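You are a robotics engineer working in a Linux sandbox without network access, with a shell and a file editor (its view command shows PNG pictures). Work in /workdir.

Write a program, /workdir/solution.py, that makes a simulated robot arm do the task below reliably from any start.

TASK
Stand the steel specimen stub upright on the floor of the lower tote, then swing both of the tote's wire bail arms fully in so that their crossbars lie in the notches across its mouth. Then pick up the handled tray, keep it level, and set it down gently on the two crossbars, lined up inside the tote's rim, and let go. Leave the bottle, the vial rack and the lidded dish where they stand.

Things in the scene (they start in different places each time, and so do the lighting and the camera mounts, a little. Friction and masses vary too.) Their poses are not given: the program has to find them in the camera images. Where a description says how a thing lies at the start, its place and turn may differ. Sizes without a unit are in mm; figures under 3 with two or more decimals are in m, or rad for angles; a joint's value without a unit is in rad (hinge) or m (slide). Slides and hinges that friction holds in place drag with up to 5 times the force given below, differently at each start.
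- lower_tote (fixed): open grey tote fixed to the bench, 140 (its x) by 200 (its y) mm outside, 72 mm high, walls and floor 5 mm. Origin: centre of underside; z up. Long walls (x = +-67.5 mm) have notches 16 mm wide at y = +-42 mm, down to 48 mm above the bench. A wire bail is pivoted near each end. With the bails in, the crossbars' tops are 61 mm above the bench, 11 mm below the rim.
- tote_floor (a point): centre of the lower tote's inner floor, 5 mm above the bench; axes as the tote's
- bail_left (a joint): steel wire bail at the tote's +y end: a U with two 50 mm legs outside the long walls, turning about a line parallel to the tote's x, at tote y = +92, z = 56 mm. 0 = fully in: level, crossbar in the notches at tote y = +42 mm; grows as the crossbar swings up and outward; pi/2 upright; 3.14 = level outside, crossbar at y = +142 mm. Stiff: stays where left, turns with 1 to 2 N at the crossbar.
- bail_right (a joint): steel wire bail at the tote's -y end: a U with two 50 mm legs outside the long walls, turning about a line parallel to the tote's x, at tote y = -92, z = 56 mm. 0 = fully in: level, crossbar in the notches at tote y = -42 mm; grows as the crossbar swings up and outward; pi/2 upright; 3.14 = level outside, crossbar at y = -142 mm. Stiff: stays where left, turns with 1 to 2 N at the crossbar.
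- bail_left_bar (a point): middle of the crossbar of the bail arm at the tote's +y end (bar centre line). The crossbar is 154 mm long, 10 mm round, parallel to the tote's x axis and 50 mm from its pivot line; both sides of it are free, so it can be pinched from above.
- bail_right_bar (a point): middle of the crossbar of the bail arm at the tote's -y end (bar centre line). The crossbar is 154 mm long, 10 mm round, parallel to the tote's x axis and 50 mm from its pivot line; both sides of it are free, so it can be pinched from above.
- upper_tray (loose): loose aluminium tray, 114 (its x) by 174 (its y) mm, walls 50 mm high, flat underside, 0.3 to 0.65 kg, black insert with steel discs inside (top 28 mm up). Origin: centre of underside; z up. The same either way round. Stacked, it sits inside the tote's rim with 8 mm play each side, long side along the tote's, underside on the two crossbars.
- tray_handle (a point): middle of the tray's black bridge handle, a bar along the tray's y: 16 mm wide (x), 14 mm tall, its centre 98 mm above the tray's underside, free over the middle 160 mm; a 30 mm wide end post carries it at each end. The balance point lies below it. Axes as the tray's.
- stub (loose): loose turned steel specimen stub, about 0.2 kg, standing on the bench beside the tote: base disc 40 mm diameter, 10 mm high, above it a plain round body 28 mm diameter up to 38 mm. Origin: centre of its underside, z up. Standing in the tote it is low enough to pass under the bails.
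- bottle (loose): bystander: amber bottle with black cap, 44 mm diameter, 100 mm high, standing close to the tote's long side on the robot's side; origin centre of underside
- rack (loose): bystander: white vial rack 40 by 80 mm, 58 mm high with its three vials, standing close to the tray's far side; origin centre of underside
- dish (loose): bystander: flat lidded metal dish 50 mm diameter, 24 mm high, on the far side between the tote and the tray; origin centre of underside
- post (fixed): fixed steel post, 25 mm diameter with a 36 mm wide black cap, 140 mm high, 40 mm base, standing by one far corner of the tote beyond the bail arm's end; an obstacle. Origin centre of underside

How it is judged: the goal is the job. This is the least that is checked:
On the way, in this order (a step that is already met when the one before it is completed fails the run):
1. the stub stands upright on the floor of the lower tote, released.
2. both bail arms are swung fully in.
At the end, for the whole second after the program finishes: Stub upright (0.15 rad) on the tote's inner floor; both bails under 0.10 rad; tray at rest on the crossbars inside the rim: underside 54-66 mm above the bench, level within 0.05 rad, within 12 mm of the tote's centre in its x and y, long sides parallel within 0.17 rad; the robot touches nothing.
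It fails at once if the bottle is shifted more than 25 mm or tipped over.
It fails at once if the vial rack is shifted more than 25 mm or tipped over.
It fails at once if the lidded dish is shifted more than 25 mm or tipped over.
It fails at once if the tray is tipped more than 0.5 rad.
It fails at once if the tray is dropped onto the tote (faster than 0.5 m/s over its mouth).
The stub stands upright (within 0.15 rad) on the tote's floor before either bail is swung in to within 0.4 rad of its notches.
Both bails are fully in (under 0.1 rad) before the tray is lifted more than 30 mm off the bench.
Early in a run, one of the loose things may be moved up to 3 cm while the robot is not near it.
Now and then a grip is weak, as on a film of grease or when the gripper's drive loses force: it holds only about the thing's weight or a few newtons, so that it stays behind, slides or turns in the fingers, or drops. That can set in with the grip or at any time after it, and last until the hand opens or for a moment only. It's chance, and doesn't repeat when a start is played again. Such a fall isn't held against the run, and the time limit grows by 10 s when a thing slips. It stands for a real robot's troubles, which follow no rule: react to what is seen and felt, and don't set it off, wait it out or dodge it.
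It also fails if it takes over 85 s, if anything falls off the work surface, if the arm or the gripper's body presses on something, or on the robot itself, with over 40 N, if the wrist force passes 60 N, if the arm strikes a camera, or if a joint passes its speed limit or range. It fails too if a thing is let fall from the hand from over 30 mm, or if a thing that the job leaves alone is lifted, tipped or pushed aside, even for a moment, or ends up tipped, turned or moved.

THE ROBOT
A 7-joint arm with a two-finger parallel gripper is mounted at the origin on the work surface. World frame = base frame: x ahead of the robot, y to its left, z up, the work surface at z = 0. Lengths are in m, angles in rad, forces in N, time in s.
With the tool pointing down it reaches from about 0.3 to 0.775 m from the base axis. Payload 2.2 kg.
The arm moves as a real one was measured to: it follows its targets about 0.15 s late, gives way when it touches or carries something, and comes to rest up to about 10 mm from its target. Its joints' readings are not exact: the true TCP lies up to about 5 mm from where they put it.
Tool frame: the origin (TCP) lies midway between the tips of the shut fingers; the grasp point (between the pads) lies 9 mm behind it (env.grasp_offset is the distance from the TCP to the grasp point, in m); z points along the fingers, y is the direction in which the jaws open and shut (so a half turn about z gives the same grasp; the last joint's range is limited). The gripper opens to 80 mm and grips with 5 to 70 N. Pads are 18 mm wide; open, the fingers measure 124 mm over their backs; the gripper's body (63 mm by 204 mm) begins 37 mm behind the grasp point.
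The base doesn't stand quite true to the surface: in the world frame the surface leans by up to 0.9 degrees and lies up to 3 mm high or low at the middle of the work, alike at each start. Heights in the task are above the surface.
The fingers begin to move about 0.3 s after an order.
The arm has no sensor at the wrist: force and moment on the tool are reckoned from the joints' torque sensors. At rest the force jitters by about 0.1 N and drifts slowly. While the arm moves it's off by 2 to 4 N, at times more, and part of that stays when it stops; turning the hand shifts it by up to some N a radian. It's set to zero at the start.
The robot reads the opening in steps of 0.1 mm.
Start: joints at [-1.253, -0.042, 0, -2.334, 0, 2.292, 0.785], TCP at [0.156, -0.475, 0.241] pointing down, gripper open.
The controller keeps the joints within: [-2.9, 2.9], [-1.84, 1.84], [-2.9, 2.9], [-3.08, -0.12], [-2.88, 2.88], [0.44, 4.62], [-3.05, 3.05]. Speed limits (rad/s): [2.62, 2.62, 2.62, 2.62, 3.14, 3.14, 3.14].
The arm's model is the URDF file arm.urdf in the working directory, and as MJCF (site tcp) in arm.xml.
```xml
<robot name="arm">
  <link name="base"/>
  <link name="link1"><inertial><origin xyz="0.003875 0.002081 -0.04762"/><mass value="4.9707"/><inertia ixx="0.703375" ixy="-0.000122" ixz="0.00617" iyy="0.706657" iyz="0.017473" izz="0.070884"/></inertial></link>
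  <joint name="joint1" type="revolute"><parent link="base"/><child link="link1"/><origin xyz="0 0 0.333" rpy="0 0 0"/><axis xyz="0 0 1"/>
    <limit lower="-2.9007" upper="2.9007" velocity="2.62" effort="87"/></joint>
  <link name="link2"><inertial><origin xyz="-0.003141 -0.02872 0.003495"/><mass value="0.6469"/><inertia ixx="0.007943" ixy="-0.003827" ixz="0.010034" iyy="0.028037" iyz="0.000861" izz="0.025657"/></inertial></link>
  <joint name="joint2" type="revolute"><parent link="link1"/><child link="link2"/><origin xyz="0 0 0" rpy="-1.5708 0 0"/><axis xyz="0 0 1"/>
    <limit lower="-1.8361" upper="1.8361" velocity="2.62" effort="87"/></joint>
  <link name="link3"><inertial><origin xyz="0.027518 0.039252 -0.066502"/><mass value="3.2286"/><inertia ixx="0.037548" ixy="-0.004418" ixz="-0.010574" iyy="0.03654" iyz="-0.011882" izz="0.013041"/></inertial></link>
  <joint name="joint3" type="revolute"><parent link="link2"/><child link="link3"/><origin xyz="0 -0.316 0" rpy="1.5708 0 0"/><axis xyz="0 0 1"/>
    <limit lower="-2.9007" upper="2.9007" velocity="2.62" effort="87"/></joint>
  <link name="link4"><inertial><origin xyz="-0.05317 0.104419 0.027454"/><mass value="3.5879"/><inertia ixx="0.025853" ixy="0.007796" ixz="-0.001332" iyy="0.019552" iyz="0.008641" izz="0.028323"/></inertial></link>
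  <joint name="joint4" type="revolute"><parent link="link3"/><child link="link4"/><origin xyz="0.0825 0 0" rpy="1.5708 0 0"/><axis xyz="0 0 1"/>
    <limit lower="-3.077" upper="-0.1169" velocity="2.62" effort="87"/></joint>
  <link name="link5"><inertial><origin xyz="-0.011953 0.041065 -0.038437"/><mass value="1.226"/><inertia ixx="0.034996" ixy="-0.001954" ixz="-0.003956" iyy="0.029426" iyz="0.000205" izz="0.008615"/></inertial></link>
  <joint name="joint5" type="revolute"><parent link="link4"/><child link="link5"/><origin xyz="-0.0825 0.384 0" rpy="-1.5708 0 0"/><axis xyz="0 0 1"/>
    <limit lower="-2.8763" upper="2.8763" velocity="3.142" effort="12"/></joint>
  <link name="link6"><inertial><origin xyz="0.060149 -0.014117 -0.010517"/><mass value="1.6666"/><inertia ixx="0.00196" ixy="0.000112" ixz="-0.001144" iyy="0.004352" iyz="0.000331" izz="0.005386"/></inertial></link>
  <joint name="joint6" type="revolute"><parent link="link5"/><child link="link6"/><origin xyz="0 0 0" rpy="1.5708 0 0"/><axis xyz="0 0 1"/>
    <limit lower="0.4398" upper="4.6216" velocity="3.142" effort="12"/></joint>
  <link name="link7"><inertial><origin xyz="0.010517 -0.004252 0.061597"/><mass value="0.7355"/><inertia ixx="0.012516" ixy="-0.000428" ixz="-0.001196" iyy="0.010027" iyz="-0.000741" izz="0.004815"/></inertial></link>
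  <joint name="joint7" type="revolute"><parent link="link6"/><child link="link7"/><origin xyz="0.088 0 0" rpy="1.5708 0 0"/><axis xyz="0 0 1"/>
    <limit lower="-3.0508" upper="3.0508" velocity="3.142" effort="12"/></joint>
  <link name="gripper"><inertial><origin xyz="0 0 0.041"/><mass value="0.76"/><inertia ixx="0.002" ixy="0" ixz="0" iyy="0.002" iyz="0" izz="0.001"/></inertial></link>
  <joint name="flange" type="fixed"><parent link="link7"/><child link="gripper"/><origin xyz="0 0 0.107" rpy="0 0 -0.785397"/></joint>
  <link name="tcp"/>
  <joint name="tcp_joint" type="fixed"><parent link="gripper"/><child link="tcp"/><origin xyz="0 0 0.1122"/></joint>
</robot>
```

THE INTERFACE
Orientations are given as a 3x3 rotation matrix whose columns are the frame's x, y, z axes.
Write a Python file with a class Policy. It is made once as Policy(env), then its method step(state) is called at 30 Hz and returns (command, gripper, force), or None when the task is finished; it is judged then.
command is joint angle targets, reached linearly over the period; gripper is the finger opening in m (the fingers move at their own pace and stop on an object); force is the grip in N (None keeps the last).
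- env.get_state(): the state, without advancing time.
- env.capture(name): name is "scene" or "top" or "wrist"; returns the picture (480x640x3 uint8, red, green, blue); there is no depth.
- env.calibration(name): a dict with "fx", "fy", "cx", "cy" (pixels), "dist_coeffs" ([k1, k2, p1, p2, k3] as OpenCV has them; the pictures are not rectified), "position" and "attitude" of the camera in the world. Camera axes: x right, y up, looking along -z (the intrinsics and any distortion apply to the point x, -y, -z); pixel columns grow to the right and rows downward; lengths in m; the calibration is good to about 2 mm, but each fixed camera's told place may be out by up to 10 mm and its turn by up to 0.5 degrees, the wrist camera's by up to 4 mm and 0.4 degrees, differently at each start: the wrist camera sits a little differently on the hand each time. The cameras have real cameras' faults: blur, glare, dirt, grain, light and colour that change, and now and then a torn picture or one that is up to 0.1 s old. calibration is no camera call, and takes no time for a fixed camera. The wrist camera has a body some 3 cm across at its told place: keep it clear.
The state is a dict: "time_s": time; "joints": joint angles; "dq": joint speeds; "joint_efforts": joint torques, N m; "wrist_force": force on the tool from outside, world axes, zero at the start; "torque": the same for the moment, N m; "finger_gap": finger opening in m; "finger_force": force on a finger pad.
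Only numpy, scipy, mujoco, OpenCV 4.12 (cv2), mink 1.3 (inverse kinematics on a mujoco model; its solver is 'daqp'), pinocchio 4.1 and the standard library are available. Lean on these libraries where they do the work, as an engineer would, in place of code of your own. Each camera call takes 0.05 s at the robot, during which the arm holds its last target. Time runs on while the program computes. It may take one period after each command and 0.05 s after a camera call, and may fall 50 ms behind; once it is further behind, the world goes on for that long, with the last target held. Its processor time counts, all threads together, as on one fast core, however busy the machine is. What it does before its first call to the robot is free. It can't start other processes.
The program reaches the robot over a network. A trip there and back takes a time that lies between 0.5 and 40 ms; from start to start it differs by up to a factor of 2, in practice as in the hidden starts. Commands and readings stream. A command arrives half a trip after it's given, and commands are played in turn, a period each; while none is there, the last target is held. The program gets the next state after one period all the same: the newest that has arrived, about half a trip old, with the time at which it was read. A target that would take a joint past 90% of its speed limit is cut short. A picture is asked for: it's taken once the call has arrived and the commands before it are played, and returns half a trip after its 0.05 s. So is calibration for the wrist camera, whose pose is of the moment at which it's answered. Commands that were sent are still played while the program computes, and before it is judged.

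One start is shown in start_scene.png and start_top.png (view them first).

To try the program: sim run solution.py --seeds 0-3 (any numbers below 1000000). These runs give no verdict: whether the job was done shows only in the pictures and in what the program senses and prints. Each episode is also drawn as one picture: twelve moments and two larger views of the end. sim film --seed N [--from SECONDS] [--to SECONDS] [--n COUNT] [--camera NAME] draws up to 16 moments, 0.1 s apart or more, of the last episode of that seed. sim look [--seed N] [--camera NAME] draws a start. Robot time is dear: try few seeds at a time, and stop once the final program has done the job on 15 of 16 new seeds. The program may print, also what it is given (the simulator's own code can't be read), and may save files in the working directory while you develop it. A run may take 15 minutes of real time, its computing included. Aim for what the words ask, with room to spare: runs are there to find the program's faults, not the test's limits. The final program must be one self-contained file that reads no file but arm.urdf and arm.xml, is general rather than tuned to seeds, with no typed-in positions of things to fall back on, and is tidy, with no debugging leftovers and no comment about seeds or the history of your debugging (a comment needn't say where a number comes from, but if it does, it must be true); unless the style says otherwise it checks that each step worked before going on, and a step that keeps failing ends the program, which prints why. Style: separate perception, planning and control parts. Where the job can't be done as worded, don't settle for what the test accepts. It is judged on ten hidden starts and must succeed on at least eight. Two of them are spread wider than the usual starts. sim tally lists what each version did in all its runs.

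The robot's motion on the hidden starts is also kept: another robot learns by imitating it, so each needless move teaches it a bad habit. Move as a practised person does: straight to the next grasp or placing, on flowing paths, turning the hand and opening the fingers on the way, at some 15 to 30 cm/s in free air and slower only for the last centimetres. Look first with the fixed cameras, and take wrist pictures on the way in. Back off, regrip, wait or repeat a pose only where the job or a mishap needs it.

View /workdir/start_scene.png

View /workdir/start_top.png

```bash
cd /workdir; ls -la; cat arm.xml; sim --help; sim run --help; sim look --help; sim film --help; nproc; python -V
```

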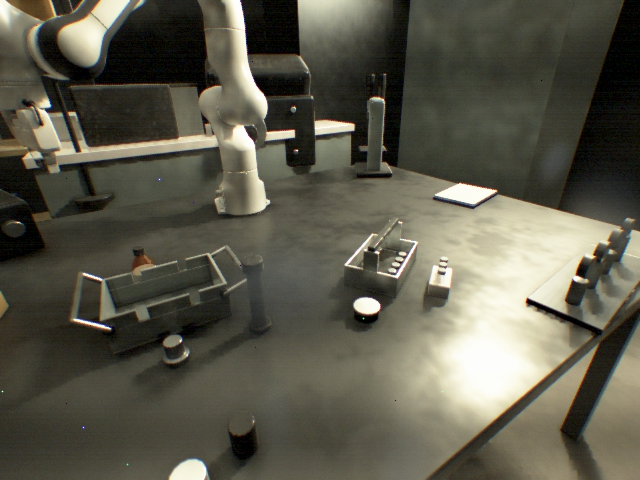

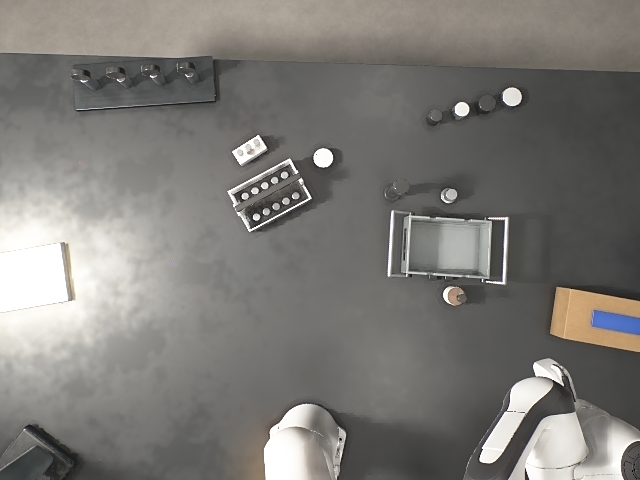

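```text
total 748
drwxr-xr-x  3 agent agent   4096 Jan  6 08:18 .
drwxr-xr-x 23 root  root    4096 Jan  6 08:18 ..
-rw-r--r--  1 agent agent   3568 Jan  1  1970 arm.urdf
-rw-r--r--  1 agent agent   2540 Jan  1  1970 arm.xml
drwxr-xr-x  2 agent agent   4096 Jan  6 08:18 pics
-rw-r--r--  1 agent agent 455740 Jan  1  1970 start_scene.png
-rw-r--r--  1 agent agent 283559 Jan  1  1970 start_top.png
<mujoco model="arm">
  <compiler angle="radian" eulerseq="XYZ"/>
  <worldbody>
    <body name="link1" pos="0 0 0.333" euler="0 0 0">
      <joint name="joint1" axis="0 0 1" range="-2.9007 2.9007" armature="0.178"/>
      <inertial pos="0.003875 0.002081 -0.04762" mass="4.9707" fullinertia="0.703375 0.706657 0.070884 -0.000122 0.00617 0.017473"/>
      <body name="link2" pos="0 0 0" euler="-1.5708 0 0">
        <joint name="joint2" axis="0 0 1" range="-1.8361 1.8361" armature="0.224"/>
        <inertial pos="-0.003141 -0.02872 0.003495" mass="0.6469" fullinertia="0.007943 0.028037 0.025657 -0.003827 0.010034 0.000861"/>
        <body name="link3" pos="0 -0.316 0" euler="1.5708 0 0">
          <joint name="joint3" axis="0 0 1" range="-2.9007 2.9007" armature="0.163"/>
          <inertial pos="0.027518 0.039252 -0.066502" mass="3.2286" fullinertia="0.037548 0.03654 0.013041 -0.004418 -0.010574 -0.011882"/>
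          <body name="link4" pos="0.0825 0 0" euler="1.5708 0 0">
            <joint name="joint4" axis="0 0 1" range="-3.077 -0.1169" armature="0.0147"/>
            <inertial pos="-0.05317 0.104419 0.027454" mass="3.5879" fullinertia="0.025853 0.019552 0.028323 0.007796 -0.001332 0.008641"/>
            <body name="link5" pos="-0.0825 0.384 0" euler="-1.5708 0 0">
              <joint name="joint5" axis="0 0 1" range="-2.8763 2.8763" armature="0.0793"/>
              <inertial pos="-0.011953 0.041065 -0.038437" mass="1.226" fullinertia="0.034996 0.029426 0.008615 -0.001954 -0.003956 0.000205"/>
              <body name="link6" pos="0 0 0" euler="1.5708 0 0">
                <joint name="joint6" axis="0 0 1" range="0.4398 4.6216" armature="0.0414"/>
                <inertial pos="0.060149 -0.014117 -0.010517" mass="1.6666" fullinertia="0.00196 0.004352 0.005386 0.000112 -0.001144 0.000331"/>
                <body name="link7" pos="0.088 0 0" euler="1.5708 0 0">
                  <joint name="joint7" axis="0 0 1" range="-3.0508 3.0508" armature="0.0268"/>
                  <inertial pos="0.010517 -0.004252 0.061597" mass="0.7355" fullinertia="0.012516 0.010027 0.004815 -0.000428 -0.001196 -0.000741"/>
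                  <body name="gripper" pos="0 0 0.107" euler="0 0 -0.785397">
                    <inertial pos="0 0 0.041" mass="0.76" diaginertia="0.002 0.002 0.001"/>
                    <site name="tcp" pos="0 0 0.1122"/>
                  </body>
                </body>
              </body>
            </body>
          </body>
        </body>
      </body>
    </body>
  </worldbody>
</mujoco>usage: sim [-h] {run,look,film,tally} ...

positional arguments:
  {run,look,film,tally}

options:
  -h, --help            show this help message and exit
usage: sim run [-h] [--seeds SEEDS] [--film] program

positional arguments:
  program

options:
  -h, --help     show this help message and exit
  --seeds SEEDS
  --film
usage: sim look [-h] [--seed SEED] [--camera CAMERA]

options:
  -h, --help       show this help message and exit
  --seed SEED
  --camera CAMERA
usage: sim film [-h] [--seed SEED] [--from START] [--to STOP] [--n N]
                [--camera CAMERA]

options:
  -h, --help       show this help message and exit
  --seed SEED
  --from START
  --to STOP
  --n N
  --camera CAMERA
4
Python 3.13.15
```

```bash
cd /workdir; for s in 0 1 2 3; do sim look --seed $s --camera top; done; sim look --seed 0 --camera wrist; sim look --seed 0; ls -la pics; sim tally
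```

```text
picture: /workdir/pics/look_1.png
picture: /workdir/pics/look_2.png
picture: /workdir/pics/look_3.png
picture: /workdir/pics/look_4.png
picture: /workdir/pics/look_5.png
picture: /workdir/pics/look_6.png
total 2832
drwxr-xr-x 2 agent agent   4096 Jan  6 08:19 .
drwxr-xr-x 3 agent agent   4096 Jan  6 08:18 ..
-rw-r--r-- 1 agent agent 286046 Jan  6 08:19 look_1.png
-rw-r--r-- 1 agent agent 353843 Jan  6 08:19 look_2.png
-rw-r--r-- 1 agent agent 696880 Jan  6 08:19 look_3.png
-rw-r--r-- 1 agent agent 435636 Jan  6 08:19 look_4.png
-rw-r--r-- 1 agent agent 495588 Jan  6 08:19 look_5.png
-rw-r--r-- 1 agent agent 612700 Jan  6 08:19 look_6.png
no runs yet
```

```bash
cd /workdir; python -c "
import cv2,numpy as np
I=[cv2.imread(f'pics/look_{i}.png') for i in range(1,7)]
print([i.shape for i in I])
cv2.imwrite('m.png',np.vstack([np.hstack(I[0:2]),np.hstack(I[2:4]),np.hstack(I[4:6])]))"
```

View /workdir/m.png

```text
[(480, 640, 3), (480, 640, 3), (480, 640, 3), (480, 640, 3), (480, 640, 3), (480, 640, 3)]
```

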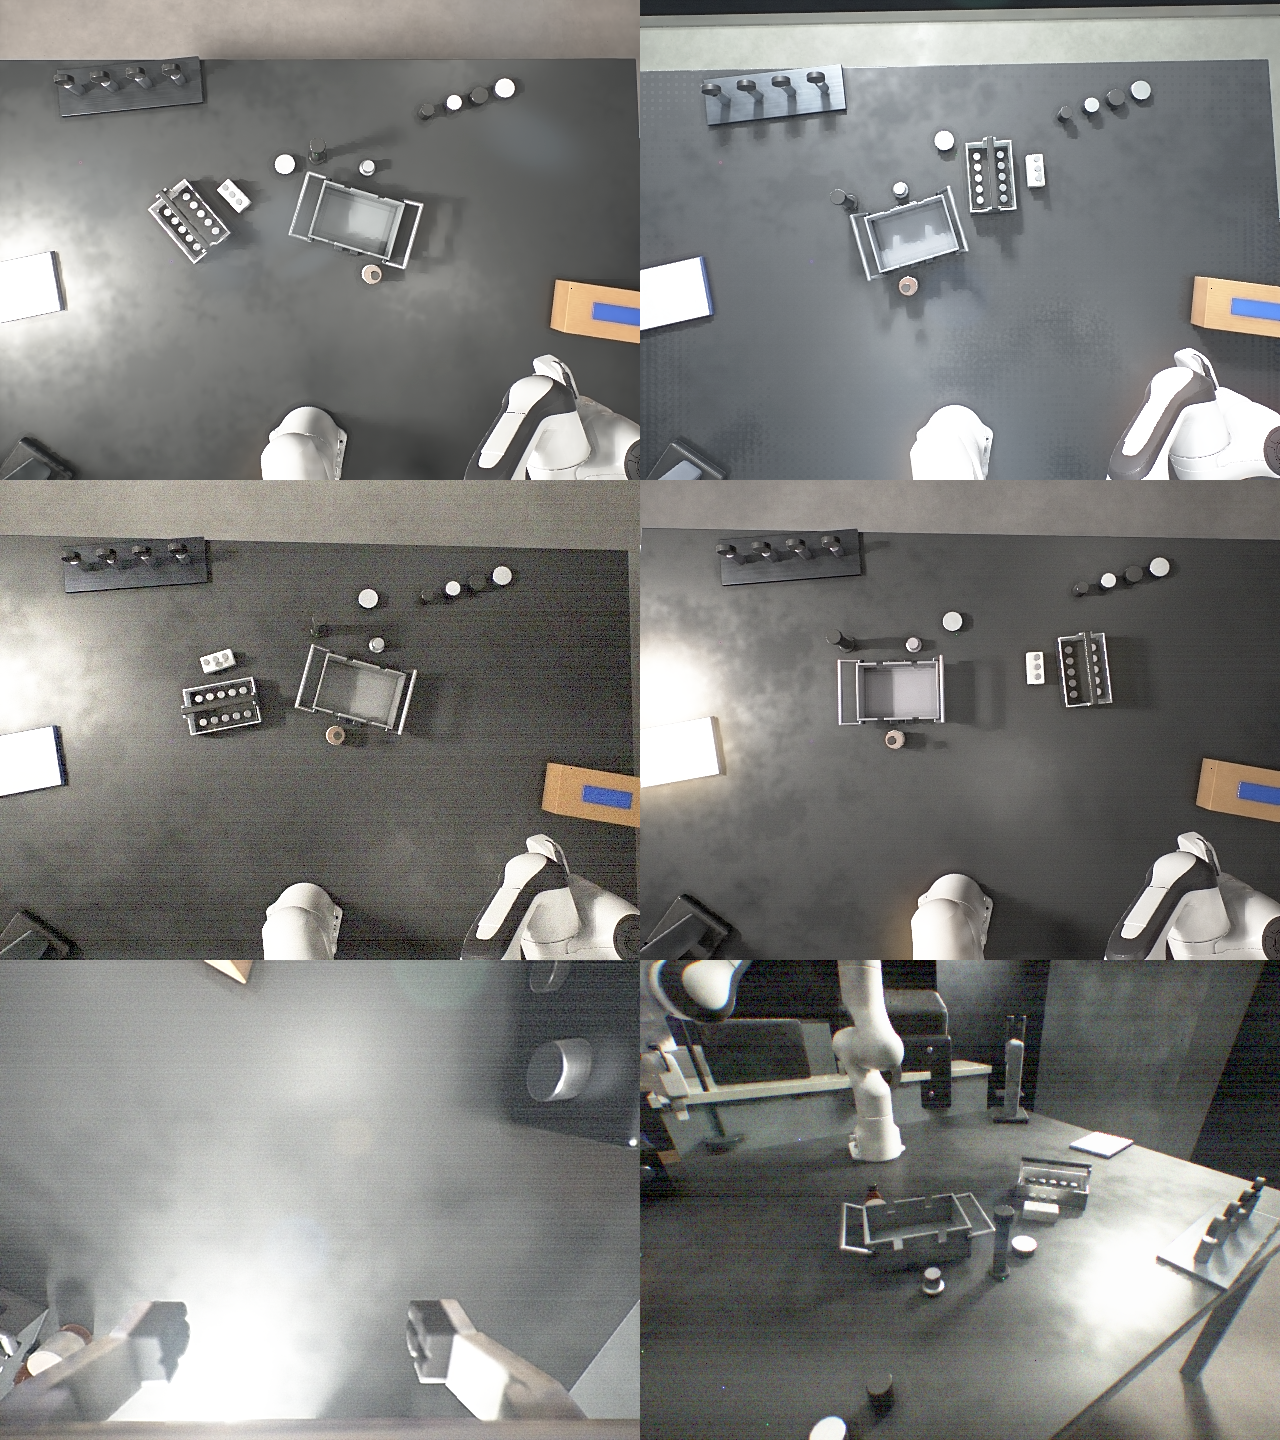

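```bash
cd /workdir; mkdir -p data dev; cat > dev/cap.py <<'E'
import numpy as np, pickle, os, time
class Policy:
    def __init__(s, env): s.env=env
    def step(s, st):
        d={'state':st}
        for n in ('top','scene','wrist'):
            d[n]=[s.env.capture(n) for _ in range(3 if n!='wrist' else 1)]
            d[n+'_cal']=s.env.calibration(n)
        k=len([f for f in os.listdir('/workdir/data') if f.startswith('cap')])
        pickle.dump(d,open(f'/workdir/data/cap{k}_{os.getpid()}.pkl','wb'))
        print(k, s.env.get_state(), {n:d[n+'_cal'] for n in ('top','scene','wrist')}, [a for a in dir(s.env) if a[0]!='_'], s.env.grasp_offset)
        return None
E
time sim run dev/cap.py --seeds 0-1; ls data pics
```

```text
seed 0: ran (1.7 s)
  peaks (forces smoothed over 0.04 s; joint_speed as a share of its limit): {'wrist_N': 0.08, 'joint_speed': 0.0}
  printed:
    0 {'time_s': 0.4, 'joints': array([-1.25310718e+00, -4.24153670e-02,  1.20662037e-04, -2.33623954e+00,
           -7.37302519e-06,  2.29218624e+00,  7.85403811e-01]), 'dq': array([-8.99407241e-04,  5.12859302e-05, -1.05796656e-03,  1.83692827e-04,
           -7.37004781e-04, -2.22440868e-05, -7.01283563e-04]), 'joint_efforts': array([-1.55465005e-01, -2.68716864e+01, -1.79473210e-01,  2.10460143e+01,
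            4.90307895e-01,  2.37404484e+00, -8.59389257e-03]), 'wrist_force': array([-0.01089573, -0.0848886 ,  0.06413803]), 'torque': array([-0.02116336,  0.01348269, -0.00514873]), 'finger_force': 0.0, 'finger_gap': 0.080514} {'top': {'fx': 486.76, 'fy': 486.76, 'cx': 316.42, 'cy': 217.2, 'dist_coeffs': array([0., 0., 0., 0., 0.]), 'position': array([ 0.45955735, -0.02159726,  1.22499153]), 'attitude': array([[-1.02021666e-02,  9.97733754e-01, -6.65076843e-02],
           [-9.99947713e-01, -1.02260036e-02, -1.79801872e-05],
           [-6.98047261e-04,  6.65040234e-02,  9.97785913e-01]])}, 'scene': {'fx': 328.79999999999995, 'fy': 328.79999999999995, 'cx': 319.5, 'cy': 239.5, 'dist_coeffs': array([-0.0076,  0.0103,  0.    ,  0.    ,  0.    ]), 'position': array([ 1.04528512, -0.35376896,  0.43567523]), 'attitude': array([[ 0.5446568 , -0.41572508,  0.72836916],
           [ 0.83859979,  0.25964645, -0.4788884 ],
           [ 0.00996745,  0.87164005,  0.49004517]])}, 'wrist': {'fx': 307.06666666666666, 'fy': 323.46666666666664, 'cx': 319.5, 'cy': 239.5, 'dist_coeffs': array([0.0112, 0.0008, 0.    , 0.    , 0.    ]), 'position': array([ 0.1698887 , -0.54708349,  0.33233352]), 'attitude': array([[-9.49764244e-01,  2.94000966e-01,  1.07290783e-01],
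           [-3.12966186e-01, -8.91972203e-01, -3.26247996e-01],
           [-2.16829562e-04, -3.43437069e-01,  9.39175667e-01]])}} ['IKError', 'calibration', 'capture', 'get_state', 'grasp_offset'] 0.0088
seed 1: ran (1.68 s)
  peaks (forces smoothed over 0.04 s; joint_speed as a share of its limit): {'wrist_N': 0.08, 'joint_speed': 0.0}
  printed:
    1 {'time_s': 0.3833, 'joints': array([-1.25309844e+00, -4.24164171e-02,  1.14021245e-04, -2.33624128e+00,
            2.57989309e-06,  2.29218928e+00,  7.85400313e-01]), 'dq': array([ 0.00069116, -0.0004474 , -0.00085691, -0.00070996, -0.00052582,
           -0.00133908,  0.00068222]), 'joint_efforts': array([ -0.18192703, -26.90980825,  -0.22995993,  21.17509704,
             0.49594392,   2.38905601,  -0.03167429]), 'wrist_force': array([-0.00915685,  0.06951992, -0.09350456]), 'torque': array([ 0.00408361,  0.00059063, -0.00013844]), 'finger_force': 0.0, 'finger_gap': 0.080514} {'top': {'fx': 486.76, 'fy': 486.76, 'cx': 316.42, 'cy': 217.2, 'dist_coeffs': array([0., 0., 0., 0., 0.]), 'position': array([ 0.43700472, -0.00955907,  1.24277936]), 'attitude': array([[-0.01998056,  0.99684233, -0.07685144],
           [-0.99977306, -0.02048899, -0.00583284],
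           [-0.00738903,  0.07671746,  0.99702549]])}, 'scene': {'fx': 328.79999999999995, 'fy': 328.79999999999995, 'cx': 319.5, 'cy': 239.5, 'dist_coeffs': array([-0.0076,  0.0103,  0.    ,  0.    ,  0.    ]), 'position': array([ 1.05004452, -0.3739095 ,  0.39344556]), 'attitude': array([[ 0.57146915, -0.37305428,  0.73092648],
           [ 0.8204725 ,  0.24265235, -0.51763377],
           [ 0.01574446,  0.8955168 ,  0.44474911]])}, 'wrist': {'fx': 307.06666666666666, 'fy': 323.46666666666664, 'cx': 319.5, 'cy': 239.5, 'dist_coeffs': array([0.0112, 0.0008, 0.    , 0.    , 0.    ]), 'position': array([ 0.16989052, -0.54708299,  0.33233269]), 'attitude': array([[-9.49764205e-01,  2.94001070e-01,  1.07290849e-01],
           [-3.12966306e-01, -8.91972129e-01, -3.26248085e-01],
           [-2.16838880e-04, -3.43437174e-01,  9.39175628e-01]])}} ['IKError', 'calibration', 'capture', 'get_state', 'grasp_offset'] 0.0088
2 run
data:
cap0_1272.pkl
cap1_1273.pkl

pics:
look_1.png
look_2.png
look_3.png
look_4.png
look_5.png
look_6.png

real	0m2.994s
user	0m0.022s
sys	0m0.004s
```

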